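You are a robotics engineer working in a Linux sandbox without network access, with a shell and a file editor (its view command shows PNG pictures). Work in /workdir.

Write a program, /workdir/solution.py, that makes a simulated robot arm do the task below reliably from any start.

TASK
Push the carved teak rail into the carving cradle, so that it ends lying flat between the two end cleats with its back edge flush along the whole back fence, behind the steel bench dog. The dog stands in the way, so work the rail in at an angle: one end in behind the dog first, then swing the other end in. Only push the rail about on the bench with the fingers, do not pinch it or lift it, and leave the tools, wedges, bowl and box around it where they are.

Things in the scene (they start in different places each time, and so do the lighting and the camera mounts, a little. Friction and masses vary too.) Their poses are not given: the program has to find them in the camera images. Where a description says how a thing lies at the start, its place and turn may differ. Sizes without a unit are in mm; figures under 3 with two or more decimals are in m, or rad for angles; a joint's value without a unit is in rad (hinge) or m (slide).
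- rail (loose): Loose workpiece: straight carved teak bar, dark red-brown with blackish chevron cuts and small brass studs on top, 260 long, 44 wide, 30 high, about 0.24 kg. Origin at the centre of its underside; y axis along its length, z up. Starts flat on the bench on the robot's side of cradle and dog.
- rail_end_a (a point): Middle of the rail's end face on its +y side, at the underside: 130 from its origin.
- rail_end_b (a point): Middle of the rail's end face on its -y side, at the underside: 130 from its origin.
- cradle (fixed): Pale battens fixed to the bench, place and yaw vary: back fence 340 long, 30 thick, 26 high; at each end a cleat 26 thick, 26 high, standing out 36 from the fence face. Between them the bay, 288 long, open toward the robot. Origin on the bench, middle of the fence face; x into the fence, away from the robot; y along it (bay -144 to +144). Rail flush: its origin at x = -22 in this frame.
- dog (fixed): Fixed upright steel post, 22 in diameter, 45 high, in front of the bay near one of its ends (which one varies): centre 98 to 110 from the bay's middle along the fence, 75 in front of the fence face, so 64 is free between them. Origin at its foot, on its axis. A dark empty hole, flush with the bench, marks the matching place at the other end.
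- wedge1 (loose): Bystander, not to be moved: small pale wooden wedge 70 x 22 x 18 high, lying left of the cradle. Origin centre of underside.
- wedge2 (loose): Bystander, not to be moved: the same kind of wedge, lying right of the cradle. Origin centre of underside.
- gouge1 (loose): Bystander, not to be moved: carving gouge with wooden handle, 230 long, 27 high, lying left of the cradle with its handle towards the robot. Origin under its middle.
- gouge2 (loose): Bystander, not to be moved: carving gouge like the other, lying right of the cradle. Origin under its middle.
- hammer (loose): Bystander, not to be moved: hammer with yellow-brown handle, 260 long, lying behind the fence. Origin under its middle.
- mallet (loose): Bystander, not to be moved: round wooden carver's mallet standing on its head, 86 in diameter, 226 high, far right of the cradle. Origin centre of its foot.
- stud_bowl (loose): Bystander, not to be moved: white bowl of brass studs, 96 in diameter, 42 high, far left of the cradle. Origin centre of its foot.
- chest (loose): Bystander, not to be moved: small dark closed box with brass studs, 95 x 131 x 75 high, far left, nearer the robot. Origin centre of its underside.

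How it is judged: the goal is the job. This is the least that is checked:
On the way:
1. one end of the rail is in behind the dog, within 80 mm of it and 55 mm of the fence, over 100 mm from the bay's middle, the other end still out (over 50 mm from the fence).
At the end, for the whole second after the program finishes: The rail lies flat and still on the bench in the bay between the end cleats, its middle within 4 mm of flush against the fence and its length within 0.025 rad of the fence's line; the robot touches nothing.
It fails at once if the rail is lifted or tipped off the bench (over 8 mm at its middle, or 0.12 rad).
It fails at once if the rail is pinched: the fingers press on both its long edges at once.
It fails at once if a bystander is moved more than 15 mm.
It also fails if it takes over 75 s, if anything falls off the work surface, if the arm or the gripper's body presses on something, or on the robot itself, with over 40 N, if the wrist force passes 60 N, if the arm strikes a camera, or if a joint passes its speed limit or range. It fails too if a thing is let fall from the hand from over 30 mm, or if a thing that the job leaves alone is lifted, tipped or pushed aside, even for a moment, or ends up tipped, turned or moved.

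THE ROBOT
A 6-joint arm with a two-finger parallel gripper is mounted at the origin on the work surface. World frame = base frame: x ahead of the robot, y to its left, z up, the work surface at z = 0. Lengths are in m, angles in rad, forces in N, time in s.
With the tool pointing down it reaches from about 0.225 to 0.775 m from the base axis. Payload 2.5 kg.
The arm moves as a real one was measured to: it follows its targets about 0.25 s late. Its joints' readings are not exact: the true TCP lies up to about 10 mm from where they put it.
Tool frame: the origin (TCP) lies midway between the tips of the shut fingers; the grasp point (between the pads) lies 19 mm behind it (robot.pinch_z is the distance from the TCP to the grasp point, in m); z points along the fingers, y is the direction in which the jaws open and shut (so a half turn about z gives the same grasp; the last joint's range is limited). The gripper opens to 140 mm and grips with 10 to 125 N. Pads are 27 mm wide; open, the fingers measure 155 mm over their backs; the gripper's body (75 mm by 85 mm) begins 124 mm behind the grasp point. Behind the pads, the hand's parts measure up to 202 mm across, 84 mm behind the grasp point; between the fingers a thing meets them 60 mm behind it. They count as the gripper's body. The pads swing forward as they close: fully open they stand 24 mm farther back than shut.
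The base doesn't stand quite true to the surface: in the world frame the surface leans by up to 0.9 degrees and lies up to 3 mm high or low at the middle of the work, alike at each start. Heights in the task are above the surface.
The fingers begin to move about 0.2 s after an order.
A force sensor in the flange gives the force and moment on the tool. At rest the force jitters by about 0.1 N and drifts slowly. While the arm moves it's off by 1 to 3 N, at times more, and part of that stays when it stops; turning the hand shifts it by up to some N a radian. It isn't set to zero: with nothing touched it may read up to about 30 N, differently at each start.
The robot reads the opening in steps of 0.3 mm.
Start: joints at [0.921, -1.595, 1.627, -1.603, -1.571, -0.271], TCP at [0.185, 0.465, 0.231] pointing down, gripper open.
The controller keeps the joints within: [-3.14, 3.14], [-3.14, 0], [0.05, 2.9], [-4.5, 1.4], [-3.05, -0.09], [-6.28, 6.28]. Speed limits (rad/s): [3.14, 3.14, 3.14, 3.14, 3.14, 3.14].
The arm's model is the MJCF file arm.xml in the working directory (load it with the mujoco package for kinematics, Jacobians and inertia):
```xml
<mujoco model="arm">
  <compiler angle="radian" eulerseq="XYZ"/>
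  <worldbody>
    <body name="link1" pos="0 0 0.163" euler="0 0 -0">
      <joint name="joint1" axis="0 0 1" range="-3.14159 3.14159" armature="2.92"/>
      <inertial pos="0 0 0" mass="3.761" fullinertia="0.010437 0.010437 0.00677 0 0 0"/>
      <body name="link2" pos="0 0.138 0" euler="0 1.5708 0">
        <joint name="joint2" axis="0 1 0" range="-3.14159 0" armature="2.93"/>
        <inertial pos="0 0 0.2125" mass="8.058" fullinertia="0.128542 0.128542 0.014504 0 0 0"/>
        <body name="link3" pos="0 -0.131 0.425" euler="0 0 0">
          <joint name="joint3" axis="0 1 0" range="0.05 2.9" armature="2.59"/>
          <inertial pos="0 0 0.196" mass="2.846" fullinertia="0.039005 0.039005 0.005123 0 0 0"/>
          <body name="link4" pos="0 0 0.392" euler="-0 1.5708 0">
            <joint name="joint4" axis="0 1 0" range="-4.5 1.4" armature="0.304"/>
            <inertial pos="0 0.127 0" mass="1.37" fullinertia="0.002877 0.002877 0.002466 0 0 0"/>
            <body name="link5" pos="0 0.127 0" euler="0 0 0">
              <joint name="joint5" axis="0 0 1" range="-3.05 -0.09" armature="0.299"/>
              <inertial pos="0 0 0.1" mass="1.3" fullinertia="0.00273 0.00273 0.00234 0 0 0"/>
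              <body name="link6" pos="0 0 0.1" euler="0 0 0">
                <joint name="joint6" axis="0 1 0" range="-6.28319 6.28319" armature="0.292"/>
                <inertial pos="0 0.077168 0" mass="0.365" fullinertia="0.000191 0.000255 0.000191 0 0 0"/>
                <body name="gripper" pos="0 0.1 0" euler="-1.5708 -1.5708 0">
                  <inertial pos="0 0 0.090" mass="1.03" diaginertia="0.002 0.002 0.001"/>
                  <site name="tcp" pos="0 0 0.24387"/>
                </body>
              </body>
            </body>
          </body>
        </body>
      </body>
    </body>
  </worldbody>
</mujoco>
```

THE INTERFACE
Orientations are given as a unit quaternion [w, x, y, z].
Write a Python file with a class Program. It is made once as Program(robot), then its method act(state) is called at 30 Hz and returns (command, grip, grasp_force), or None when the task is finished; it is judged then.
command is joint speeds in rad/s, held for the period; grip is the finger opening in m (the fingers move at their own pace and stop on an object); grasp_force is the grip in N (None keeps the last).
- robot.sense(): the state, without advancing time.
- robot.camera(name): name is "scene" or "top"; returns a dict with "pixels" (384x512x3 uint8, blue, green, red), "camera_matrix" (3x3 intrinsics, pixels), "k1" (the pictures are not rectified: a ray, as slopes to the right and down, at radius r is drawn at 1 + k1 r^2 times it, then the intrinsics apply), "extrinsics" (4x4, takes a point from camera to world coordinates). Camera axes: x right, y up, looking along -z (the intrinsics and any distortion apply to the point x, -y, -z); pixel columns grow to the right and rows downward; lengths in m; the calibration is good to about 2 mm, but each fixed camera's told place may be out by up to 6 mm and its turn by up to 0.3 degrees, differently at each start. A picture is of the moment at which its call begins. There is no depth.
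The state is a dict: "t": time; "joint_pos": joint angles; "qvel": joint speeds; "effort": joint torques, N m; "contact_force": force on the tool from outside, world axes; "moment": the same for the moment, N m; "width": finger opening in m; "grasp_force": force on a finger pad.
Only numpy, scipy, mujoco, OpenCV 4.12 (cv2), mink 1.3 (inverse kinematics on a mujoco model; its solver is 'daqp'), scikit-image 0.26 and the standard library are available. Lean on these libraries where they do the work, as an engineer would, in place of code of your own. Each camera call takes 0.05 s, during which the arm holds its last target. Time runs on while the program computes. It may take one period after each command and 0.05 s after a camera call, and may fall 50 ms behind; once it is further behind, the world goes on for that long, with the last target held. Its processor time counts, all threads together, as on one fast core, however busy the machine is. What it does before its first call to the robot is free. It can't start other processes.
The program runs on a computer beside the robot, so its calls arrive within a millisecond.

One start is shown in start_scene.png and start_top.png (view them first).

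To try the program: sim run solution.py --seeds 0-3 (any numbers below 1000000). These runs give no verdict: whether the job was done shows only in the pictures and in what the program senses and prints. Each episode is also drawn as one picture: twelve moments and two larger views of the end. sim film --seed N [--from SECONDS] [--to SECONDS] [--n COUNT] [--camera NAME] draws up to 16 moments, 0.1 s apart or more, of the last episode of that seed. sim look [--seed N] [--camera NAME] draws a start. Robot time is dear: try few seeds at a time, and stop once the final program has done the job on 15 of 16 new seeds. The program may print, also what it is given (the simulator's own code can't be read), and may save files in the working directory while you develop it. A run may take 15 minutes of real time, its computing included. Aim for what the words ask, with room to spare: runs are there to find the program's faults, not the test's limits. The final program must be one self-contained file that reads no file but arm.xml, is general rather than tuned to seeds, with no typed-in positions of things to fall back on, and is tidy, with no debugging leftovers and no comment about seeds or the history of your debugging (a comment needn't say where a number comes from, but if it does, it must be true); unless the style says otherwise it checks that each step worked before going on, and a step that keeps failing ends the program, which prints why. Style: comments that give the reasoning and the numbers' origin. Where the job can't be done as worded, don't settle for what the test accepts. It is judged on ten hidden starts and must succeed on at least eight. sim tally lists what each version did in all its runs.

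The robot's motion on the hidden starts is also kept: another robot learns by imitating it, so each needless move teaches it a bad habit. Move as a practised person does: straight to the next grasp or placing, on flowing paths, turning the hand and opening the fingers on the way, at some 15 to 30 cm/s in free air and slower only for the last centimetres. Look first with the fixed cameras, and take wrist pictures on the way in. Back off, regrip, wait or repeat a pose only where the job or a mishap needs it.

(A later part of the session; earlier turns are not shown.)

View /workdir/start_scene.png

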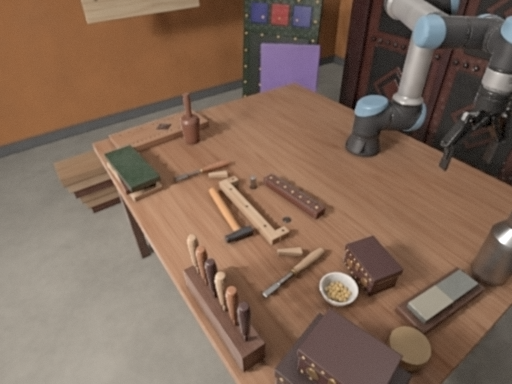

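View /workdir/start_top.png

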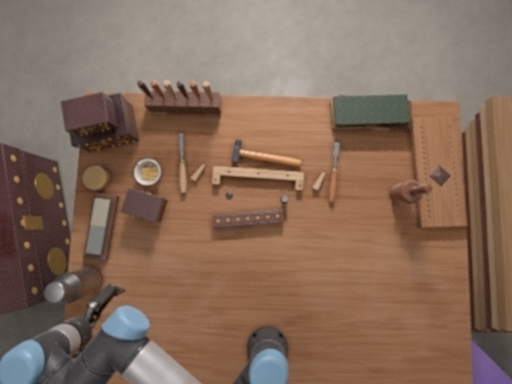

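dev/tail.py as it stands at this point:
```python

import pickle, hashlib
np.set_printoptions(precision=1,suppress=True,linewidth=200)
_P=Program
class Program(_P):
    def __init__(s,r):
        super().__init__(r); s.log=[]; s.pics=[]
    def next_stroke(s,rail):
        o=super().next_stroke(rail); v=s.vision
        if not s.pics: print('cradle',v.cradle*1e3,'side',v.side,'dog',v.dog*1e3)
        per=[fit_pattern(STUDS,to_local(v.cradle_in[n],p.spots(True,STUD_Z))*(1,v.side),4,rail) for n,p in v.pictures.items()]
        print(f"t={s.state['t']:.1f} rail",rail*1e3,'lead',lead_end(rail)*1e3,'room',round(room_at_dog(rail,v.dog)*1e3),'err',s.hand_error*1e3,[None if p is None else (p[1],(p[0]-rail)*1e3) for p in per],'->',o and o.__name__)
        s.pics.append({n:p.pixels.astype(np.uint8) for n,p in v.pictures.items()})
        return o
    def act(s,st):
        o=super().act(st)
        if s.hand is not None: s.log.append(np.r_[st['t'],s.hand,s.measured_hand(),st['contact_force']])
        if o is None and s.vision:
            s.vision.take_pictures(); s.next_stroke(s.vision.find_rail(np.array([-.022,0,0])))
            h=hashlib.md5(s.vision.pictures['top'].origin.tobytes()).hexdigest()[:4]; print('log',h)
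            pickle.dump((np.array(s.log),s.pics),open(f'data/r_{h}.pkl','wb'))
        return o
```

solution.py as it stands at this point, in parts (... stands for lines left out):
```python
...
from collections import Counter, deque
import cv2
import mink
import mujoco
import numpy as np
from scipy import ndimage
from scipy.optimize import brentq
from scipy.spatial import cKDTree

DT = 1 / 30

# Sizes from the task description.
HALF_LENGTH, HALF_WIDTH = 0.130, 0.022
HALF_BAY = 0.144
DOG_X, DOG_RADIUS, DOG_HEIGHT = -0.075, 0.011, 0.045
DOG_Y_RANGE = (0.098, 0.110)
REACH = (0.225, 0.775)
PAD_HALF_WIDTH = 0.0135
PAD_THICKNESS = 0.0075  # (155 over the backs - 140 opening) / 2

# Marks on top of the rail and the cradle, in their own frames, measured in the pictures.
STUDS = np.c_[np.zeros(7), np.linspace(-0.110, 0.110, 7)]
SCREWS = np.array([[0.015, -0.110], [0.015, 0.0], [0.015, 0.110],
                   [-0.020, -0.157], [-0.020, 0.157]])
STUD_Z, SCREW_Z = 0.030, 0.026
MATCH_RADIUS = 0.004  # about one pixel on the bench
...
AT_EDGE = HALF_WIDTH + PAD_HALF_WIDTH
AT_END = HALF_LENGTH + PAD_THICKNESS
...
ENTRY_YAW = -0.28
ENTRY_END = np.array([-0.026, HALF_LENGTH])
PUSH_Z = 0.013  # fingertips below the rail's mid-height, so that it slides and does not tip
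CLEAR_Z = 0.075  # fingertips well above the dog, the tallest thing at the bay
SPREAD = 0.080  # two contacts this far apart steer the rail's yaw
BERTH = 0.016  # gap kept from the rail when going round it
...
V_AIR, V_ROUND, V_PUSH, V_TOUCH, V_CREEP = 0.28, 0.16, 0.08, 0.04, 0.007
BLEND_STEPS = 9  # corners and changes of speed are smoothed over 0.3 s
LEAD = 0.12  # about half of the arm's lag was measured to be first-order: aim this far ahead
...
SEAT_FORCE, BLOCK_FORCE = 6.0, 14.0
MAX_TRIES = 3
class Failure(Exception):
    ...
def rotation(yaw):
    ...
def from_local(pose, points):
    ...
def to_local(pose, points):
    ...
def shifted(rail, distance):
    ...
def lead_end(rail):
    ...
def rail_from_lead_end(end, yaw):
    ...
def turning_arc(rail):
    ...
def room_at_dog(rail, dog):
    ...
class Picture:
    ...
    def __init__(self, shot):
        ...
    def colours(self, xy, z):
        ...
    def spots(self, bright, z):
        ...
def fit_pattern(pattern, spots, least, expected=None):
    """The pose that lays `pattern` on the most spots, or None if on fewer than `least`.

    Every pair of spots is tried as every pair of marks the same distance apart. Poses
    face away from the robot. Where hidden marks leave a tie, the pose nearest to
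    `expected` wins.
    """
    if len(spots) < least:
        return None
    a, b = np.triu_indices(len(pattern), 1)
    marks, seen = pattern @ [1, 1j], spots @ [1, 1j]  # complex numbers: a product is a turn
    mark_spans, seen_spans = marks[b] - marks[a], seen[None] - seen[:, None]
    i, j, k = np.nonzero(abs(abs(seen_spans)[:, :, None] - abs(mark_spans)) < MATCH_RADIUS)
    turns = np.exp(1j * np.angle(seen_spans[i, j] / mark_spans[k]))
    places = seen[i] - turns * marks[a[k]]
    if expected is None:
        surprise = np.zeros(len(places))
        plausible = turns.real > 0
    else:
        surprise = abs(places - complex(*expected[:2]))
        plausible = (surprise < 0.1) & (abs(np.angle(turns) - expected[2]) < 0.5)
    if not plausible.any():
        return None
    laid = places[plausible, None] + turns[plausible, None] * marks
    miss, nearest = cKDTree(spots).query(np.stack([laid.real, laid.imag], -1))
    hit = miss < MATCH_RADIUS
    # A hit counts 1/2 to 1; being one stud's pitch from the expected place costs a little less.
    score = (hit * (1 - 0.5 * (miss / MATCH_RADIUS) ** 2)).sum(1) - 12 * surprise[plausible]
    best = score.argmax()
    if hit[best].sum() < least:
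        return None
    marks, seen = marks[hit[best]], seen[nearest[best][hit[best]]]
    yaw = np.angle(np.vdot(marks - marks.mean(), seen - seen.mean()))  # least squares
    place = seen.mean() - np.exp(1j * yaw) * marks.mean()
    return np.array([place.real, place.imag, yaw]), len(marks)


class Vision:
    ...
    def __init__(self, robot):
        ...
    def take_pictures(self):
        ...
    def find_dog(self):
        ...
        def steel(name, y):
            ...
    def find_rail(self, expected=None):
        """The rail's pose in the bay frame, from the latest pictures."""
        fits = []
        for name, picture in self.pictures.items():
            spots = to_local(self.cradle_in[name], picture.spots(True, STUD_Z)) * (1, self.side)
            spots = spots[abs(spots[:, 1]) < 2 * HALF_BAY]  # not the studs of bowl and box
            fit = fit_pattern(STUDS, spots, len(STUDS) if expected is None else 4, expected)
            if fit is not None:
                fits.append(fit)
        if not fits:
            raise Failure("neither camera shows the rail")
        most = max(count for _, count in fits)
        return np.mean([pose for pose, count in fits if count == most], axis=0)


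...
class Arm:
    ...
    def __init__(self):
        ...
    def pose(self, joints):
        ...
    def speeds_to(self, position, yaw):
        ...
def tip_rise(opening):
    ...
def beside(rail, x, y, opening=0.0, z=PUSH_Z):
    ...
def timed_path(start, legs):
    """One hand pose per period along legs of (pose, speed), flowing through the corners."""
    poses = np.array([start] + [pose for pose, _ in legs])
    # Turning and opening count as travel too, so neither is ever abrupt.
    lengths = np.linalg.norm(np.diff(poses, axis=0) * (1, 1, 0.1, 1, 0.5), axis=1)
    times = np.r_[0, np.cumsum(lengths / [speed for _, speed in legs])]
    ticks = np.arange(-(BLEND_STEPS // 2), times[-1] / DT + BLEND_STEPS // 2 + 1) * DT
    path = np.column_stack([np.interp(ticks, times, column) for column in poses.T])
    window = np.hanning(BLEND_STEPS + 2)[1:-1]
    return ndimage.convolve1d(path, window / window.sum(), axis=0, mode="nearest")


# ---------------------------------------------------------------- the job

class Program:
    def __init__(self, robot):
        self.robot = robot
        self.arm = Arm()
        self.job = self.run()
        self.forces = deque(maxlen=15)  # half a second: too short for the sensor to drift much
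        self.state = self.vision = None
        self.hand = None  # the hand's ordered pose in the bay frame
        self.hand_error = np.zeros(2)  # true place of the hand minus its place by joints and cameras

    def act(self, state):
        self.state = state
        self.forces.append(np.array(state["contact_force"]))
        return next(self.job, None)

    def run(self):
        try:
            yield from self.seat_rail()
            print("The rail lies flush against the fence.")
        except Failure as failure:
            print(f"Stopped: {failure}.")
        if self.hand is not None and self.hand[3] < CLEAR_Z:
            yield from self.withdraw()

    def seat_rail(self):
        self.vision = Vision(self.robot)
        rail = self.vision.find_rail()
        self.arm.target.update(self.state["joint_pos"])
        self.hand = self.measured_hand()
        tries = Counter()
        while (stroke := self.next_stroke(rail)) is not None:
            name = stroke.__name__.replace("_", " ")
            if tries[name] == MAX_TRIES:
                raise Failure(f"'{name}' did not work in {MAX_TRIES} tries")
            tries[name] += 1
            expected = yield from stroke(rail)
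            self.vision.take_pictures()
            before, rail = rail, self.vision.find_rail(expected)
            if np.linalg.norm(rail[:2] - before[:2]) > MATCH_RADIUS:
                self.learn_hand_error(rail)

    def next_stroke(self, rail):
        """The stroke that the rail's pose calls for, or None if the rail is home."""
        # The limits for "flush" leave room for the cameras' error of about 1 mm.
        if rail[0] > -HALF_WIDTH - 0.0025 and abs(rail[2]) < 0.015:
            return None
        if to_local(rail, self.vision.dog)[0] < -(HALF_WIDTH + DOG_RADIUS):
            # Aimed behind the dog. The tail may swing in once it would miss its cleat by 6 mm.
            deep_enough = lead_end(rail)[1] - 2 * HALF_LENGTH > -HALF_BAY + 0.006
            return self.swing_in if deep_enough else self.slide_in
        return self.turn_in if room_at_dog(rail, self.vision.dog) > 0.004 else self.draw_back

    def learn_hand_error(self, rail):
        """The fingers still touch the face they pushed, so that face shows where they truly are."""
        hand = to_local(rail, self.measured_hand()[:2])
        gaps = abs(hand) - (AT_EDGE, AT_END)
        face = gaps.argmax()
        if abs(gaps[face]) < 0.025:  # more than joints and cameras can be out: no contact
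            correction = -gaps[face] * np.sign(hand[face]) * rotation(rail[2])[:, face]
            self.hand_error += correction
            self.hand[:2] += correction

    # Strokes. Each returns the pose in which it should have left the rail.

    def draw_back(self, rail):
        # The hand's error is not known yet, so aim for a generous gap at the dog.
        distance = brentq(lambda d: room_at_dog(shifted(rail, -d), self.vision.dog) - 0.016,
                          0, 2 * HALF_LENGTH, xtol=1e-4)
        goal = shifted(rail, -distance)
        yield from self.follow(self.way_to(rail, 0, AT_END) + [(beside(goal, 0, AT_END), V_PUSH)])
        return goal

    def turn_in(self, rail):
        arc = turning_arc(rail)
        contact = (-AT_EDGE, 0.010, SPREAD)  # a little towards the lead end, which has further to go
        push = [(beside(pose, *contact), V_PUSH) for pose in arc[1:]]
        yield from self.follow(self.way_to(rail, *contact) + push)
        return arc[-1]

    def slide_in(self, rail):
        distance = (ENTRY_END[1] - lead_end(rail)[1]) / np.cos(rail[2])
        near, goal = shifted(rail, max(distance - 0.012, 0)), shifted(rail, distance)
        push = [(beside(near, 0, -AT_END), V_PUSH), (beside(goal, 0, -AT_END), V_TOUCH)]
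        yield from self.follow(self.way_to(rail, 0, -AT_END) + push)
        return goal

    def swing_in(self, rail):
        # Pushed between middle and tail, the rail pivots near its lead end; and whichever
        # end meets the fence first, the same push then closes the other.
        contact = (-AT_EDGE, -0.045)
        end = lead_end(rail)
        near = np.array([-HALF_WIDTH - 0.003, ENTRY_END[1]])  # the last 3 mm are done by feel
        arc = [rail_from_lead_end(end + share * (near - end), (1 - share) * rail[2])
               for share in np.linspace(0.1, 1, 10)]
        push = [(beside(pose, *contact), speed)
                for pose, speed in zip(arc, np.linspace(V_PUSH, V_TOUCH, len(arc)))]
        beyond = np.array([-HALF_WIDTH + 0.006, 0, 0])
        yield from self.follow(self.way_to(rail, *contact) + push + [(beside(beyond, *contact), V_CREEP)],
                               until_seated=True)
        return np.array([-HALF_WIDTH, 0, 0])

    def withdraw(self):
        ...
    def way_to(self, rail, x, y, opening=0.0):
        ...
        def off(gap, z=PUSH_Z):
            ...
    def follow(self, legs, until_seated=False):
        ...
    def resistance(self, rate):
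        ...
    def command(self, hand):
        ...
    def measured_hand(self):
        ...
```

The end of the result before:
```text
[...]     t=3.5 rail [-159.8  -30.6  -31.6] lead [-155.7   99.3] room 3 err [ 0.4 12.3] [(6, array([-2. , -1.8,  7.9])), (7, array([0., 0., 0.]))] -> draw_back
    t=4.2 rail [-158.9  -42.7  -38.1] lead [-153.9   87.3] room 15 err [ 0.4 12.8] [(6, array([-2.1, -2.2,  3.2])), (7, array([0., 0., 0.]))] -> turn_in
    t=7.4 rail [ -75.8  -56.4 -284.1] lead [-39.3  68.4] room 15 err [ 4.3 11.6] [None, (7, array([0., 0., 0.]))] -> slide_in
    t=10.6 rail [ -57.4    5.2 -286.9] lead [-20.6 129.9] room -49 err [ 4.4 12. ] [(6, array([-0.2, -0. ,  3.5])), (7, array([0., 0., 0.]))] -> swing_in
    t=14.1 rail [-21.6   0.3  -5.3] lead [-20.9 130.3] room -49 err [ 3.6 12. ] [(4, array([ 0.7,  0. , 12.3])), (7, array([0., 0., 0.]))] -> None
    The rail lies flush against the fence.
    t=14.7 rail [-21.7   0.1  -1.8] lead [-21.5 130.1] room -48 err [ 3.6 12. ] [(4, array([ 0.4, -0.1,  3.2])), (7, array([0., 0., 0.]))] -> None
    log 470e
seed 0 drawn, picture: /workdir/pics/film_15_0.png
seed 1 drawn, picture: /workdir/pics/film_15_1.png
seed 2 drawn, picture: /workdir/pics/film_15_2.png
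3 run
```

```bash
cd /workdir; cat > dev/ts.py <<'E'
import sys,pickle;sys.path.insert(0,'.')
from solution import *
np.set_printoptions(precision=1,suppress=True,linewidth=200)
class R:
    def __init__(s,d):s.d=d
    def camera(s,n):return s.d[n]
d=pickle.load(open('data/g_bc5cf8.pkl','rb'));L,pics=pickle.load(open('data/r_bd1a.pkl','rb'));v=Vision(R(d))
rows=[]
for k in (0,1,4):
    row=[]
    for n,(y0,x0) in(('top',(145,185)),('scene',(145,195))):
        p=Picture({**d[n],'pixels':pics[k][n]});w=p.spots(True,STUD_Z)
        uv=cv2.projectPoints((np.c_[w,np.full(len(w),STUD_Z)]-p.origin)@p.axes,np.zeros(3),np.zeros(3),p.matrix,p.distortion)[0][:,0]
        im=cv2.resize(pics[k][n][y0:y0+80,x0:x0+120],None,fx=8,fy=8,interpolation=cv2.INTER_CUBIC)
        bg=cv2.medianBlur(pics[k][n],7)
        for q,c in zip(uv,p.colours(w,STUD_Z)):
            a=tuple(int(a) for a in (q-[x0,y0]+.5)*8)
            if 0<a[0]<960 and 0<a[1]<640:
                cv2.circle(im,a,9,(0,255,0),1)
                b=bg[int(q[1]+.5),int(q[0]+.5)]
                if k: print(k,n,a,c,b,c-b)
        row.append(im)
    rows.append(np.hstack(row))
cv2.imwrite('pics/a.png',np.vstack(rows))
E
python dev/ts.py
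```

View /workdir/pics/a.png

```text
1 top (243, 26) [148.1 149.  156.1] [ 99 109 127] [49.1 40.  29.1]
1 top (741, 157) [142.  178.8 216.8] [132 170 207] [10.   8.8  9.8]
1 top (84, 202) [142.  173.9 213.2] [103 133 175] [39.  40.9 38.2]
1 top (25, 310) [111.3 141.8 178.5] [ 89 117 155] [22.3 24.8 23.5]
1 top (786, 503) [120.8 140.8 176.8] [ 84  98 133] [36.8 42.8 43.8]
1 top (866, 500) [126.2 146.4 183.4] [ 89 104 143] [37.2 42.4 40.4]
1 top (707, 509) [124.2 144.9 180.9] [ 82  95 131] [42.2 49.9 49.9]
1 top (549, 518) [119.3 138.9 174.9] [ 79  92 127] [40.3 46.9 47.9]
1 top (628, 513) [123.9 143.8 179.8] [ 79  93 128] [44.9 50.8 51.8]
1 top (465, 521) [116.7 132.7 160.2] [ 86 100 128] [30.7 32.7 32.2]
1 scene (733, 75) [117.1 125.1 138.1] [74 82 97] [43.1 43.1 41.1]
1 scene (427, 113) [147.  164.4 198.7] [107 122 156] [40.  42.4 42.7]
1 scene (804, 133) [72.7 82.6 94.8] [33 41 53] [39.7 41.6 41.8]
1 scene (477, 154) [129.8 146.  180.2] [ 98 112 147] [31.8 34.  33.2]
1 scene (92, 177) [184.7 217.2 254.4] [133 163 201] [51.7 54.2 53.4]
1 scene (527, 192) [125.4 142.6 177.1] [ 96 109 142] [29.4 33.6 35.1]
1 scene (932, 180) [132.2 143.3 162.5] [ 98 113 138] [34.2 30.3 24.5]
1 scene (875, 199) [111.7 126.2 151.7] [58 71 91] [53.7 55.2 60.7]
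1 scene (580, 233) [141.6 158.6 192.6] [ 91 104 138] [50.6 54.6 54.6]
1 scene (804, 232) [75.3 82.8 96.3] [44 51 64] [31.3 31.8 32.3]
1 scene (191, 231) [169.8 200.6 240.9] [135 166 207] [34.8 34.6 33.9]
1 scene (769, 239) [ 79.3  87.4 102.7] [44 51 67] [35.3 36.4 35.7]
1 scene (67, 270) [173.  201.3 239.7] [126 152 192] [47.  49.3 47.7]
1 scene (635, 274) [137.2 155.2 189. ] [ 94 108 142] [43.2 47.2 47. ]
1 scene (171, 303) [168.  201.  236.5] [154 185 220] [14.  16.  16.5]
1 scene (689, 316) [139.2 156.8 190.7] [ 91 106 138] [48.2 50.8 52.7]
1 scene (827, 313) [54.6 61.6 75.3] [42 51 69] [12.6 10.6  6.3]
1 scene (786, 321) [ 85.5  92.8 108. ] [63 69 83] [22.5 23.8 25. ]
1 scene (749, 362) [135.3 152.9 183.4] [ 83  95 125] [52.3 57.9 58.4]
1 scene (27, 394) [178.  211.4 254.9] [136 172 224] [42.  39.4 30.9]
1 scene (730, 416) [ 65.   75.2 109.3] [51 63 97] [14.  12.2 12.3]
1 scene (671, 603) [171.2 202.6 239.2] [142 172 211] [29.2 30.6 28.2]
1 scene (501, 625) [151.5 182.3 217.7] [134 167 201] [17.5 15.3 16.7]
4 top (243, 26) [147.4 148.3 155.5] [102 109 128] [45.4 39.3 27.5]
4 top (741, 157) [145.4 183.1 221. ] [134 174 212] [11.4  9.1  9. ]
4 top (84, 202) [144.3 177.2 216.6] [104 134 178] [40.3 43.2 38.6]
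4 top (292, 301) [126.2 146.7 181.5] [ 89 102 135] [37.2 44.7 46.5]
4 top (26, 310) [115.3 145.6 182.7] [ 87 115 153] [28.3 30.6 29.7]
4 top (369, 310) [122.4 142.1 176.1] [ 87 100 133] [35.4 42.1 43.1]
4 top (445, 322) [119.4 137.2 172.3] [ 87  99 133] [32.4 38.2 39.3]
4 top (523, 334) [122.9 142.5 177.5] [ 85  98 133] [37.9 44.5 44.5]
4 top (738, 329) [75.4 81.1 92.4] [64 70 85] [11.4 11.1  7.4]
4 top (600, 343) [120.1 139.9 175.7] [ 83  96 132] [37.1 43.9 43.7]
4 top (676, 353) [116.5 134.1 167.4] [ 79  93 125] [37.5 41.1 42.4]
4 scene (348, 28) [69.  76.1 90.2] [55 61 75] [14.  15.1 15.2]
4 scene (340, 82) [117.1 125.1 139.1] [74 82 99] [43.1 43.1 40.1]
4 scene (339, 117) [ 80.9  88.8 103.9] [49 59 75] [31.9 29.8 28.9]
4 scene (347, 160) [ 8.4 15.9 31.3] [14 24 43] [ -5.6  -8.1 -11.7]
4 scene (92, 177) [183.7 215.8 253.8] [134 164 200] [49.7 51.8 53.8]
4 scene (190, 231) [170.9 201.8 241.4] [137 166 209] [33.9 35.8 32.4]
4 scene (350, 247) [135.7 144.6 172. ] [104 114 142] [31.7 30.6 30. ]
4 scene (67, 271) [174.6 202.9 240.3] [129 157 196] [45.6 45.9 44.3]
4 scene (410, 266) [134.  150.6 182.4] [ 86  99 131] [48.  51.6 51.4]
4 scene (446, 313) [140.9 158.3 191.5] [ 92 104 136] [48.9 54.3 55.5]
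4 scene (485, 365) [147.6 165.5 200.6] [ 90 103 135] [57.6 62.5 65.6]
4 scene (27, 394) [178.7 213.1 255. ] [137 174 227] [41.7 39.1 28. ]
4 scene (526, 419) [151.5 170.1 205.8] [ 94 108 140] [57.5 62.1 65.8]
4 scene (659, 454) [144.1 152.8 171.8] [112 123 148] [32.1 29.8 23.8]
4 scene (568, 476) [142.4 161.4 197.8] [ 87 102 135] [55.4 59.4 62.8]
4 scene (612, 533) [147.4 168.1 204.1] [ 88 101 137] [59.4 67.1 67.1]
4 scene (673, 543) [ 94.3 104.1 133.6] [ 67  79 110] [27.3 25.1 23.6]
4 scene (532, 586) [154.1 183.5 221.5] [133 164 203] [21.1 19.5 18.5]
4 scene (671, 595) [166.4 192.4 222.8] [123 147 176] [43.4 45.4 46.8]
4 scene (500, 625) [151.6 183.  218.6] [134 165 200] [17.6 18.  18.6]
4 scene (700, 624) [170.  200.5 234. ] [129 159 193] [41.  41.5 41. ]
```

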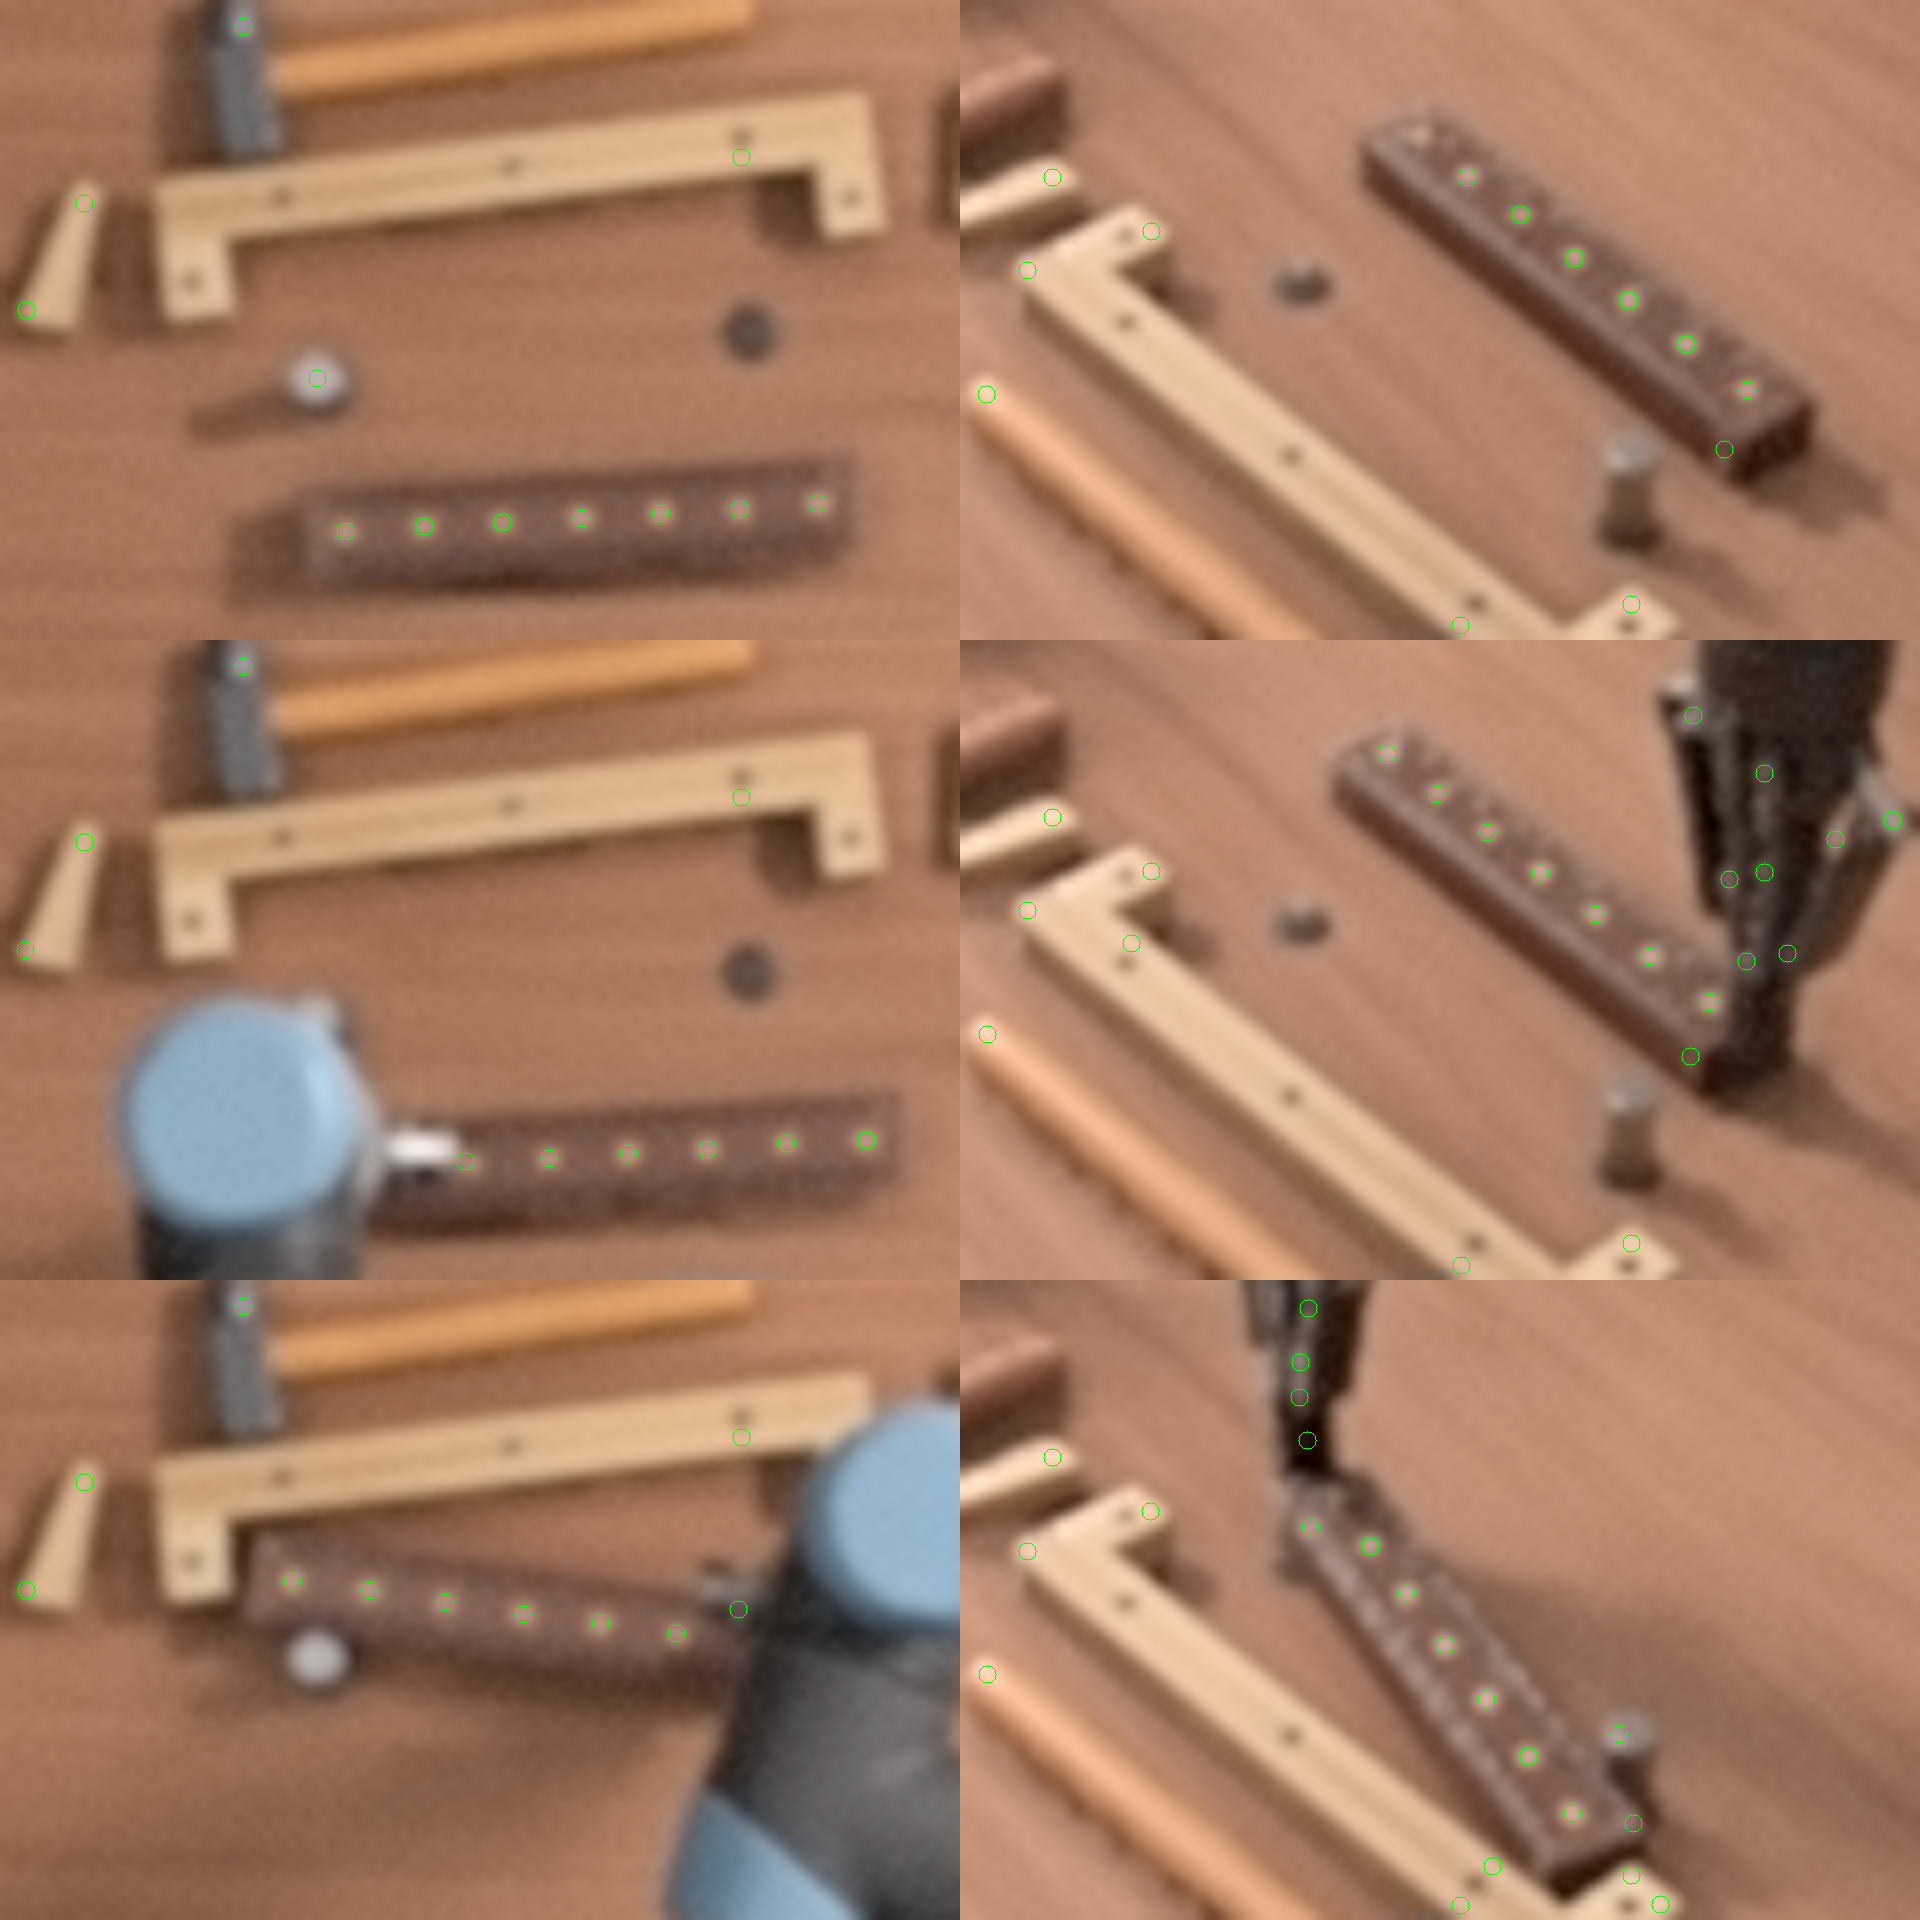

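```bash
cd /workdir; python - <<'E'
s=open('solution.py').read()
def rep(a,b):
    global s
    assert s.count(a)==1,a
    s=s.replace(a,b)
rep("HALF_BAY = 0.144\n","HALF_BAY, CLEAT_X = 0.144, -0.036\n")
rep('''    """The pose that lays `pattern` on the most spots, or None if on fewer than `least`.

    Every pair of spots is tried as every pair of marks the same distance apart. Poses
    face away from the robot. Where hidden marks leave a tie, the pose nearest to
    `expected` wins.
''','''    """The pose that best lays `pattern` on the spots, and how many it hits; None if under `least`.

    Every pair of spots is tried as every pair of marks the same distance apart. Poses
    face away from the robot, and those near to `expected` are preferred.
''')
rep('''    # A hit counts 1/2 to 1; being one stud's pitch from the expected place costs a little less.
''','''    # A hit counts 1/2 to 1. Lying one stud's pitch from the expected place costs 1.5, so that
    # a glint in line with the studs cannot make the row slip by one.
''')
rep("- 12 * surprise","- 40 * surprise")
rep('''            spots = spots[abs(spots[:, 1]) < 2 * HALF_BAY]  # not the studs of bowl and box
''','''            # Leave out the cradle's pale corners and the studs of bowl and box.
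            x, y = spots[:, 0], abs(spots[:, 1])
            off_cradle = x < np.where(y > HALF_BAY - MATCH_RADIUS, CLEAT_X, 0) - MATCH_RADIUS
            spots = spots[off_cradle & (y < 2 * HALF_BAY)]
''')
rep('''        most = max(count for _, count in fits)
        return np.mean([pose for pose, count in fits if count == most], axis=0)
''','''        # The variance of a row's yaw falls with the cube of its number of studs.
        poses, counts = map(np.array, zip(*fits))
        agrees = np.linalg.norm((poses - poses[counts.argmax()])[:, :2], axis=1) < 2 * MATCH_RADIUS
        return np.average(poses, axis=0, weights=agrees * counts ** 3)
''')
rep('''            expected = yield from stroke(rail)
            self.vision.take_pictures()
''','''            contact = yield from stroke(rail)
            expected = np.r_[from_local(self.hand, -np.array(contact)), self.hand[2]]
            self.vision.take_pictures()
''')
rep("Each returns the pose in which it should have left the rail.","Each ends touching the rail and returns the TCP's place in the rail's frame.")
rep('''V_PUSH)])
        return goal''','''V_PUSH)])
        return 0, AT_END''')
rep('''(-AT_EDGE, 0.010, SPREAD)''','''(-AT_EDGE, 0.010)''')
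rep('''[(beside(pose, *contact), V_PUSH) for pose in arc[1:]]
        yield from self.follow(self.way_to(rail, *contact) + push)
        return arc[-1]''','''[(beside(pose, *contact, SPREAD), V_PUSH) for pose in arc[1:]]
        yield from self.follow(self.way_to(rail, *contact, SPREAD) + push)
        return contact''')
rep('''+ push)
        return goal''','''+ push)
        return 0, -AT_END''')
rep("        return np.array([-HALF_WIDTH, 0, 0])","        return contact")
open('solution.py','w').write(s)
t=open('dev/tail.py').read()
t=t.replace("print('log',h)","print('log',h,'WORLD ERR',rotation(s.vision.cradle[2])@(s.hand_error*(1,s.vision.side))*1e3,'top-scene',(s.vision.cradle_in['top']-s.vision.cradle_in['scene'])*1e3)")
t=t.replace("(p[1],(p[0]-rail)*1e3)","p[1]")
open('dev/tail.py','w').write(t)
E
cat solution.py dev/tail.py > dev/dbg.py; sim run dev/dbg.py --seeds 1,3,4,5,7
```

```text
seed 1: ran (16.2 s)
  peaks (forces smoothed over 0.04 s; joint_speed as a share of its limit): {'wrist_N': 15.19, 'joint_speed': 0.18}
  printed:
    cradle [654.2  62.4 110. ] side 1.0 dog [-75. 101.]
    t=0.0 rail [-154.2  -11.4  -72.1] lead [-144.9  118.3] room -20 err [0. 0.] [7, 6] -> draw_back
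    t=3.5 rail [-153.6  -32.6  -69.3] lead [-144.6   97.1] room 1 err [ 1.  14.4] [6, 7] -> draw_back
    t=4.2 rail [-152.7  -47.4  -68.5] lead [-143.9   82.3] room 15 err [ 1.  14.4] [6, 7] -> turn_in
    t=7.4 rail [ -80.8  -60.3 -273. ] lead [-45.8  64.9] room 16 err [ 1.2 14.3] [4, 7] -> slide_in
    t=10.6 rail [ -64.3    5.  -267.9] lead [-29.8 130.4] room -52 err [ 1.2 14.3] [6, 6] -> swing_in
    t=14.2 rail [-21.9   0.8  -1.6] lead [-21.7 130.8] room -54 err [ 0.2 14.3] [None, 7] -> None
    The rail lies flush against the fence.
    t=14.8 rail [-22.    0.9  -2.4] lead [-21.7 130.9] room -54 err [ 0.2 14.3] [4, 7] -> None
    log bd1a WORLD ERR [-1.4 14.2] top-scene [-8.3  4.1  0.1]
seed 3: ran (16.27 s)
  peaks (forces smoothed over 0.04 s; joint_speed as a share of its limit): {'wrist_N': 13.3, 'joint_speed': 0.21}
  printed:
    cradle [ 630.9 -119.1   22.7] side 1.0 dog [-75. 105.]
    t=0.0 rail [-154.1   -3.3   82.2] lead [-164.8  126.2] room -31 err [0. 0.] [7, 7] -> draw_back
    t=3.9 rail [-149.9  -45.7   82.4] lead [-160.6   83.9] room 12 err [-0.3  3.9] [5, 7] -> turn_in
    t=7.1 rail [ -74.7  -53.2 -277. ] lead [-39.1  71.8] room 11 err [3.7 2.7] [None, 7] -> slide_in
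    t=10.3 rail [ -58.3    6.7 -275.8] lead [-22.9 131.8] room -51 err [4.2 4.5] [7, 7] -> swing_in
    t=13.7 rail [-22.1   0.5  -9.3] lead [-20.9 130.5] room -50 err [3.1 4.5] [5, 7] -> None
    The rail lies flush against the fence.
    t=14.9 rail [-22.1   0.6  -8.5] lead [-21.  130.6] room -50 err [3.1 4.5] [5, 7] -> None
    log ef9f WORLD ERR [3.  4.6] top-scene [-0.7 -4.4 -4.2]
seed 4: ran (16.8 s)
  peaks (forces smoothed over 0.04 s; joint_speed as a share of its limit): {'wrist_N': 16.47, 'joint_speed': 0.24}
  printed:
    cradle [ 642.9  -36.6 -101.7] side -1.0 dog [-75.  98.]
    t=0.0 rail [-154.6    3.4 -175.1] lead [-132.   131.4] room -33 err [0. 0.] [7, 7] -> draw_back
    t=4.7 rail [-165.1  -50.3 -173.2] lead [-142.7   77.8] room 22 err [-1.1 -6.3] [6, 7] -> turn_in
    t=7.9 rail [ -87.5  -69.2 -274.9] lead [-52.3  55.9] room 23 err [-4.7 -5.3] [None, 7] -> slide_in
    t=11.3 rail [ -66.     3.9 -274.1] lead [-30.8 129.1] room -53 err [-4.8 -5.7] [6, 7] -> swing_in
    t=14.8 rail [-22.3   0.1  -6.5] lead [-21.5 130.1] room -56 err [-6.  -5.7] [4, 7] -> None
    The rail lies flush against the fence.
    t=15.4 rail [-21.6  -0.    1.9] lead [-21.8 130. ] room -56 err [-6.  -5.7] [4, 7] -> None
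    log f45a WORLD ERR [-5.4  6.3] top-scene [-1.3  2.9 -8.3]
seed 5: ran (16.23 s)
  peaks (forces smoothed over 0.04 s; joint_speed as a share of its limit): {'wrist_N': 13.12, 'joint_speed': 0.18}
  printed:
    cradle [669.7  35.4 -53.8] side 1.0 dog [-75. 103.]
    t=0.0 rail [-159.5   -4.   141.3] lead [-177.8  124.7] room -34 err [0. 0.] [7, 7] -> draw_back
    t=3.7 rail [-153.2  -48.3  139.4] lead [-171.3   80.4] room 11 err [-0.7  5.2] [6, 7] -> turn_in
    t=7.0 rail [ -78.7  -53.8 -278. ] lead [-43.   71.2] room 11 err [-0.3  5.1] [4, 7] -> slide_in
    t=10.2 rail [ -62.2    5.7 -276.4] lead [-26.7 130.7] room -51 err [-0.1  5.8] [6, 7] -> swing_in
    t=13.7 rail [-21.7   0.5  -1.3] lead [-21.5 130.5] room -52 err [-0.8  5.8] [4, 7] -> None
    The rail lies flush against the fence.
    t=14.8 rail [-21.6   0.5   0.8] lead [-21.7 130.5] room -52 err [-0.8  5.8] [4, 7] -> None
    log b89a WORLD ERR [-0.5  5.9] top-scene [-1.7  5.2 -4.2]
seed 7: ran (16.73 s)
  peaks (forces smoothed over 0.04 s; joint_speed as a share of its limit): {'wrist_N': 14.41, 'joint_speed': 0.23}
  printed:
    cradle [635.9  61.  -63.9] side -1.0 dog [-75.  99.]
    t=0.0 rail [-159.1   14.3    0. ] lead [-159.1  144.3] room -50 err [0. 0.] [7, 7] -> draw_back
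    t=4.6 rail [-160.5  -57.    -2. ] lead [-160.2   73. ] room 22 err [-0.  -5.8] [5, 7] -> turn_in
    t=7.8 rail [ -87.9  -68.9 -280.9] lead [-51.9  56. ] room 24 err [-4.  -4.7] [4, 7] -> slide_in
    t=11.2 rail [ -65.4    3.  -283.9] lead [-29.  127.8] room -52 err [-4.4 -6. ] [6, 7] -> swing_in
    t=14.7 rail [-22.1   0.1   2.6] lead [-22.4 130.1] room -55 err [-4.8 -6. ] [None, 7] -> None
    The rail lies flush against the fence.
    t=15.3 rail [-21.9  -0.1   1.5] lead [-22.1 129.9] room -55 err [-4.8 -6. ] [4, 7] -> None
    log 7e61 WORLD ERR [-4.4  6.3] top-scene [ 3.7 -3.   4.6]
seed 1 drawn, picture: /workdir/pics/film_20_1.png
seed 3 drawn, picture: /workdir/pics/film_20_3.png
seed 4 drawn, picture: /workdir/pics/film_20_4.png
seed 5 drawn, picture: /workdir/pics/film_20_5.png
seed 7 drawn, picture: /workdir/pics/film_20_7.png
5 run
```

View /workdir/pics/film_20_4.png

```bash
cd /workdir; cat > dev/tl.py <<'E'
import sys,pickle,numpy as np
np.set_printoptions(precision=1,suppress=True,linewidth=200)
L,_=pickle.load(open(f'data/r_{sys.argv[1]}.pkl','rb'))
v=np.linalg.norm(np.gradient(L[:,[6,7,9]],L[:,0],axis=0),axis=1)
for i in range(0,len(L),4): print(f'{L[i,0]:.2f}',L[i,6:11]*1e3,round(v[i]*1e3),L[i,11:]-L[max(i-14,0),11:])
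E
python dev/tl.py f45a
```

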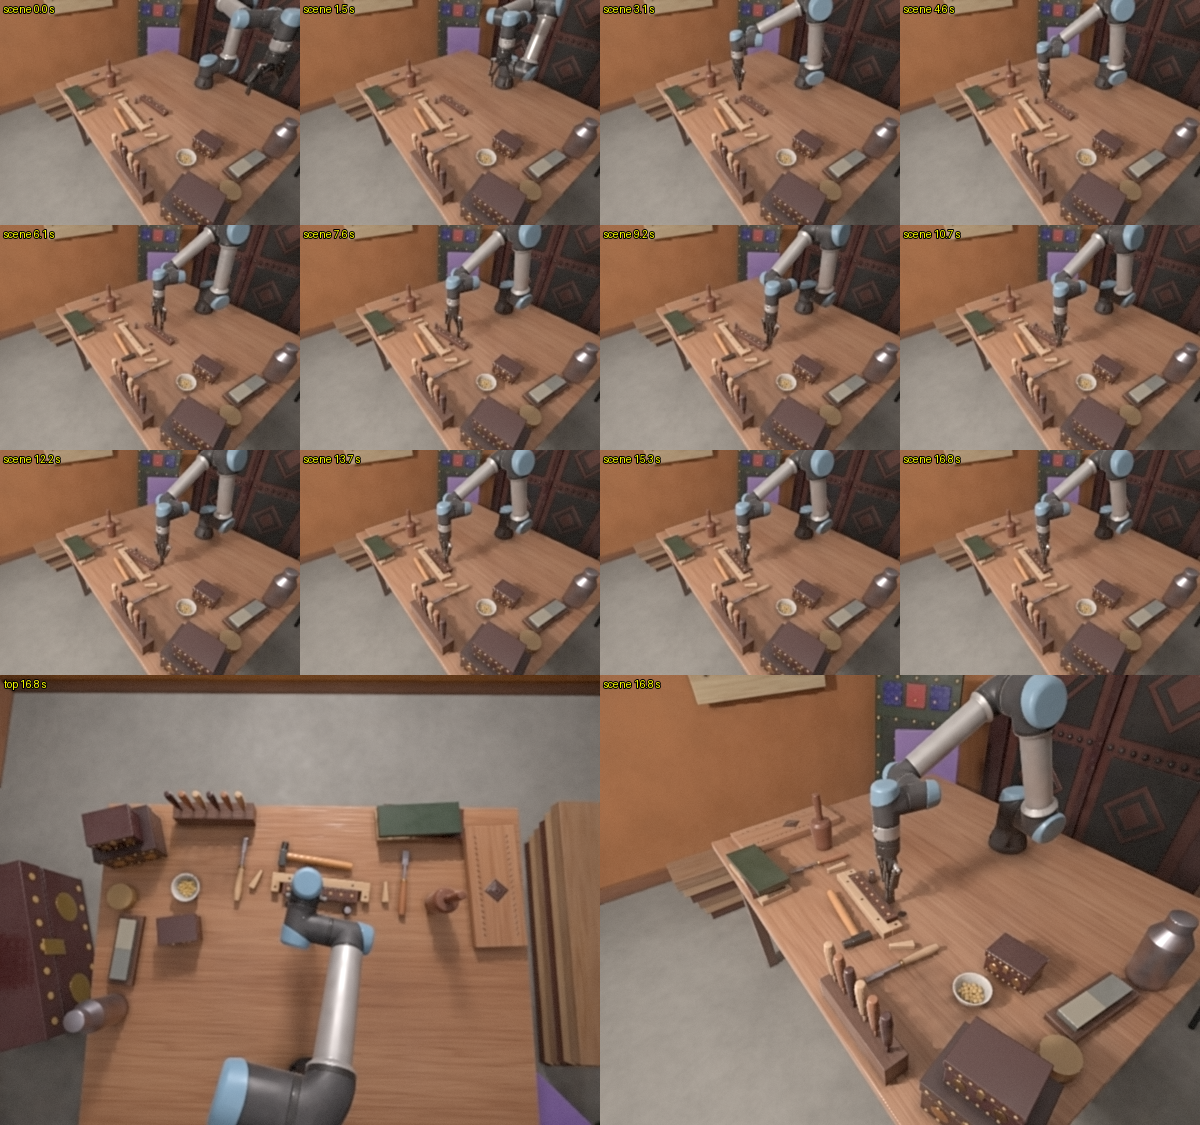

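```text
0.00 [ -506.5  -452.1 -1293.7   255.2   140. ] 0 [0. 0. 0.]
0.23 [ -506.4  -451.9 -1293.4   255.2   140. ] 9 [-0.2  0.3  0. ]
0.37 [ -502.5  -445.8 -1282.3   254.4   139.7] 126 [-1.3  2.  -0.1]
0.50 [ -488.1  -423.8 -1242.4   250.5   133.7] 249 [-0.2  1.1  0. ]
0.63 [ -469.2  -394.5 -1188.9   244.9   125. ] 272 [-0.2  0.3  0.1]
0.77 [ -450.   -363.8 -1133.2   239.4   118. ] 275 [-0.6  0.9  0.1]
0.90 [ -430.8  -333.  -1077.2   233.6   110.9] 276 [ 2.2 -0.4 -0.5]
1.03 [ -411.8  -302.3 -1021.1   227.6   104. ] 275 [1.  0.8 0.9]
1.17 [-392.8 -271.6 -965.1  221.3   96.9] 275 [-0.2  1.4  0.2]
1.30 [-373.8 -240.9 -909.1  214.9   90. ] 275 [-0.8  1.2  0. ]
1.43 [-354.8 -210.3 -853.2  208.2   83. ] 274 [1.1 1.3 1. ]
1.57 [-335.9 -179.8 -797.4  201.3   76. ] 274 [-0.7 -0.2 -0.8]
1.70 [-317.1 -149.3 -741.6  194.    69. ] 275 [-0.9  1.1 -0.4]
1.83 [-298.2 -118.9 -686.   186.6   61.9] 274 [-0.2  1.   1. ]
1.97 [-279.4  -88.4 -630.5  178.7   55.3] 275 [-0.4  1.1  2. ]
2.10 [-260.7  -58.  -575.2  170.4   48.3] 275 [0.1 0.4 0.4]
2.23 [-242.   -27.7 -520.   161.5   41.3] 275 [-0.6  1.9 -0.1]
2.37 [-223.5    2.5 -465.2  151.9   34.6] 275 [ 0.  -0.2 -0.8]
2.50 [-205.1   32.5 -410.8  141.4   27.7] 276 [ 0.5 -0.  -0.8]
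2.63 [-186.8   62.2 -357.   129.7   21. ] 276 [0.3 0.6 0.6]
2.77 [-168.9   91.4 -304.2  116.2   14.3] 276 [-0.3 -0.1  1.3]
2.90 [-151.7  119.6 -253.6   99.9    8.1] 276 [0.5 1.3 1.5]
3.03 [-136.6  144.4 -209.3   78.1    2.1] 262 [ 0.7 -0.2  0.2]
3.17 [-128.3  158.9 -183.4   53.     0. ] 176 [ 1.  -0.4  0.3]
3.30 [-126.5  162.7 -176.4   36.4    0. ] 97 [-0.1 -0.   0.1]
3.43 [-126.2  163.3 -175.3   24.9    0. ] 79 [ 1.3 -2.5 -0.9]
3.57 [-126.7  161.  -174.9   16.4    0. ] 58 [0.7 0.5 0.1]
3.70 [-128.1  153.3 -174.9   13.5    0. ] 72 [-0.8  0.1  1.1]
3.83 [-129.8  143.4 -175.    13.1   -0. ] 77 [-0.3 -0.7  0.1]
3.97 [-131.6  133.  -175.    13.1   -0. ] 80 [-0.2 -1.4 -0.4]
4.10 [-133.5  122.5 -175.    13.    -0. ] 80 [-0.3 -1.  -0.5]
4.23 [-135.3  112.  -175.    13.    -0. ] 80 [ 0.5 -1.3 -1. ]
4.37 [-137.2  101.6 -175.    13.    -0. ] 75 [ 0.5  0.4 -0.4]
4.50 [-138.6   93.8 -175.2   13.    -0. ] 38 [0.1 0.8 0.4]
4.63 [-139.    91.4 -175.2   13.    -0. ] 102 [0.7 1.4 0.2]
4.87 [-140.2   84.7 -175.    13.    -0. ] 2 [0.  0.5 1.5]
5.00 [-140.    86.7 -175.    13.    -0. ] 44 [-0.2  1.8  0.5]
5.13 [-142.5   95.9 -174.1   13.    -0. ] 95 [1.3 0.5 0.7]
5.27 [-156.5  103.4 -173.3   13.1   -0. ] 143 [1.1 0.6 0.6]
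5.40 [-175.5  106.5 -173.    13.3    0. ] 130 [-0.6 -1.3 -0.5]
5.53 [-188.1   99.  -172.6   13.2    3.9] 121 [-0.9 -2.2 -0.3]
5.67 [-193.5   81.5 -172.9   13.1   17.9] 148 [-0.8 -0.2  0.9]
5.80 [-197.3   61.6 -173.1   13.1   30.1] 153 [0.  0.4 0.7]
5.93 [-200.8   41.4 -173.2   13.2   41.6] 154 [ 0.8  0.8 -0.1]
6.07 [-204.3   21.2 -173.2   13.2   52.9] 154 [ 0.2 -0.3 -0.3]
6.20 [-207.9    1.  -173.2   13.3   64.4] 154 [-0.4  1.3 -0.2]
6.33 [-210.7  -18.2 -173.4   13.5   76. ] 125 [-1.2  1.2  0.2]
6.47 [-208.1  -29.7 -173.7   13.9   83.3] 65 [-0.6  1.  -0.5]
6.60 [-201.   -33.3 -174.7   13.2   80.5] 59 [-0.3  0.2  0.7]
6.73 [-192.6  -35.  -181.7   13.1   80.2] 71 [-1.5  1.2  1.1]
6.87 [-182.5  -36.5 -193.6   13.2   80.2] 78 [-1.2 -0.6  0.9]
7.00 [-172.2  -38.1 -206.5   13.2   80.2] 79 [-1.3 -0.7  1.5]
7.13 [-161.7  -39.9 -219.8   13.2   80.2] 79 [-1.  -0.4  1. ]
7.27 [-151.3  -41.8 -233.    13.2   80.2] 79 [ 0.3 -0.6  0.9]
7.40 [-140.9  -43.8 -246.3   13.2   80.2] 80 [-0.9 -1.1 -0.4]
7.53 [-130.6  -46.  -259.5   13.2   80.2] 79 [ 0.4  0.4 -0.1]
7.67 [-121.   -48.2 -271.8   13.2   80.2] 61 [ 0.9  0.5 -0.2]
7.80 [-116.   -49.4 -278.2   13.1   80.2] 18 [ 0.3 -0.3 -0.6]
8.03 [-118.4  -48.7 -279.9   13.1   80.2] 1 [ 0.  -0.1  0.1]
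8.17 [-118.6  -48.6 -279.8   13.1   80.2] 14 [ 1.5 -0.1 -1.9]
8.30 [-124.5  -47.9 -277.9   13.1   80.2] 74 [ 1.3  0.2 -0.8]
8.43 [-134.4  -54.8 -275.2   13.3   76.6] 116 [-0.2 -0.7 -1.6]
8.57 [-141.   -71.7 -274.8   12.7   64.4] 149 [-0.  -0.3 -1.7]
8.70 [-146.7  -91.2 -274.9   12.6   53.9] 154 [-1.1 -0.2 -0.4]
8.83 [-152.4 -111.1 -274.9   12.6   43.8] 155 [ 0.4  1.3 -0.1]
8.97 [-158.  -131.  -275.    12.6   33.6] 155 [2.7 0.7 0.1]
9.10 [-163.6 -150.9 -275.    12.7   23.8] 155 [0.9 0.4 1.6]
9.23 [-169.2 -170.9 -275.    12.8   13.7] 155 [ 0.1 -1.1  0.2]
9.37 [-173.5 -190.  -275.2   12.8    3.5] 128 [-1.  -0.1  0.3]
9.50 [-166.9 -203.2 -275.5   13.1    0. ] 125 [-1.2  0.4 -0.2]
9.63 [-149.7 -210.5 -275.3   13.4    0. ] 143 [ 1.1  1.1 -0.9]
9.77 [-134.2 -212.5 -275.1   13.2    0. ] 83 [0.2 0.6 0.3]
9.90 [-127.5 -207.1 -275.    13.     0. ] 60 [ 0.8 -1.2  0.4]
10.03 [-124.5 -199.6 -275.1   13.    -0. ] 65 [ 0.   0.9 -1.1]
10.17 [-121.7 -190.3 -275.1   13.    -0. ] 78 [-0.3  0.7 -0.1]
10.30 [-118.7 -180.1 -275.1   13.    -0. ] 80 [-1.1  1.   0.2]
10.43 [-115.8 -169.9 -275.1   13.    -0. ] 80 [-0.8  2.   0.3]
10.57 [-112.9 -159.6 -275.    13.    -0. ] 80 [ 0.6 -0.4  0.7]
10.70 [-110.  -149.4 -275.    13.    -0. ] 77 [ 0.1 -1.1  0.6]
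10.83 [-107.5 -140.5 -274.9   13.1   -0. ] 59 [ 0.5 -0.4  0.9]
10.97 [-105.8 -134.3 -275.    13.1   -0. ] 42 [1.  0.5 1.3]
11.10 [-104.5 -129.7 -274.9   13.1   -0. ] 25 [0.4 0.6 1. ]
11.23 [-104.  -128.  -274.9   13.1   -0. ] 5 [-0.1  0.8  0.8]
11.47 [-104.1 -128.1 -275.1   13.1   -0. ] 0 [ 0.2 -0.1  0.5]
11.60 [-104.4 -128.9 -274.8   13.    -0. ] 26 [ 0.1 -1.7 -1.8]
11.73 [-108.5 -135.5 -274.2   13.    -0. ] 84 [ 1.5 -0.4 -1.7]
11.87 [-122.2 -138.1 -274.5   13.1   -0. ] 133 [ 0.9 -1.4 -1. ]
12.00 [-140.6 -133.5 -274.4   13.3   -0. ] 136 [ 0.3 -1.2 -0.1]
12.13 [-150.7 -122.3 -274.6   13.3   -0. ] 117 [-2.   1.1  0.3]
12.27 [-148.8 -104.3 -274.4   13.2   -0. ] 150 [-1.5  0.3 -0.4]
12.40 [-143.7  -84.2 -274.2   13.1   -0. ] 158 [ 0.4 -0.7 -0.9]
12.53 [-138.   -63.8 -274.1   13.    -0. ] 159 [ 0.9 -1.9  0. ]
12.67 [-132.2  -43.8 -274.    13.    -0. ] 144 [ 0.5 -0.7  0.2]
12.80 [-125.1  -31.  -273.6   13.     0. ] 77 [-0.1 -1.6 -1. ]
12.93 [-117.1  -29.3 -271.9   13.1   -0. ] 57 [-0.2 -0.6 -0.1]
13.07 [-109.7  -31.1 -252.6   13.     0. ] 62 [-1.3 -0.6  1.4]
13.20 [-101.7  -34.  -214.5   13.1    0. ] 63 [-0.3  1.1  1.3]
13.33 [ -94.   -36.6 -174.2   13.1    0. ] 58 [-2.   0.9  1.5]
13.47 [ -86.9  -38.9 -136.6   13.1    0. ] 53 [-0.8  0.1  0.9]
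13.60 [ -80.4  -40.7 -102.3   13.1    0. ] 49 [0.  0.9 0.3]
13.73 [-74.4 -42.2 -71.2  13.1   0. ] 44 [ 0.3 -0.  -0.7]
13.87 [-68.9 -43.4 -43.   13.1   0. ] 40 [ 0.7  0.  -0.5]
14.00 [-64.1 -44.3 -18.4  13.1   0. ] 32 [0.3 0.8 0.7]
14.13 [-60.9 -44.8  -4.4  13.    0. ] 16 [ 0.7  0.1 -0.1]
14.27 [-59.5 -45.   -0.8  13.    0. ] 9 [0.2 1.  0.1]
14.40 [-58.4 -45.   -0.2  13.   -0. ] 7 [ 0.2  0.1 -0. ]
14.53 [-57.5 -45.   -0.1  13.   -0. ] 7 [-0.6  0.   0.7]
14.67 [-57. -45.  -0.  13.   0.] 1 [-7.6  1.   6.6]
14.80 [-58.1 -45.   -0.1  13.    0. ] 30 [-10.    0.3   8.7]
15.03 [-58.3 -44.9  -0.   13.    0. ] 2 [-1.9 -0.2  1.2]
15.17 [-60.3 -44.9   0.   13.    0. ] 36 [ 3.5  0.  -3.3]
15.30 [-67.8 -45.   -0.   13.9   0. ] 70 [ 14.1  -0.6 -12.6]
```

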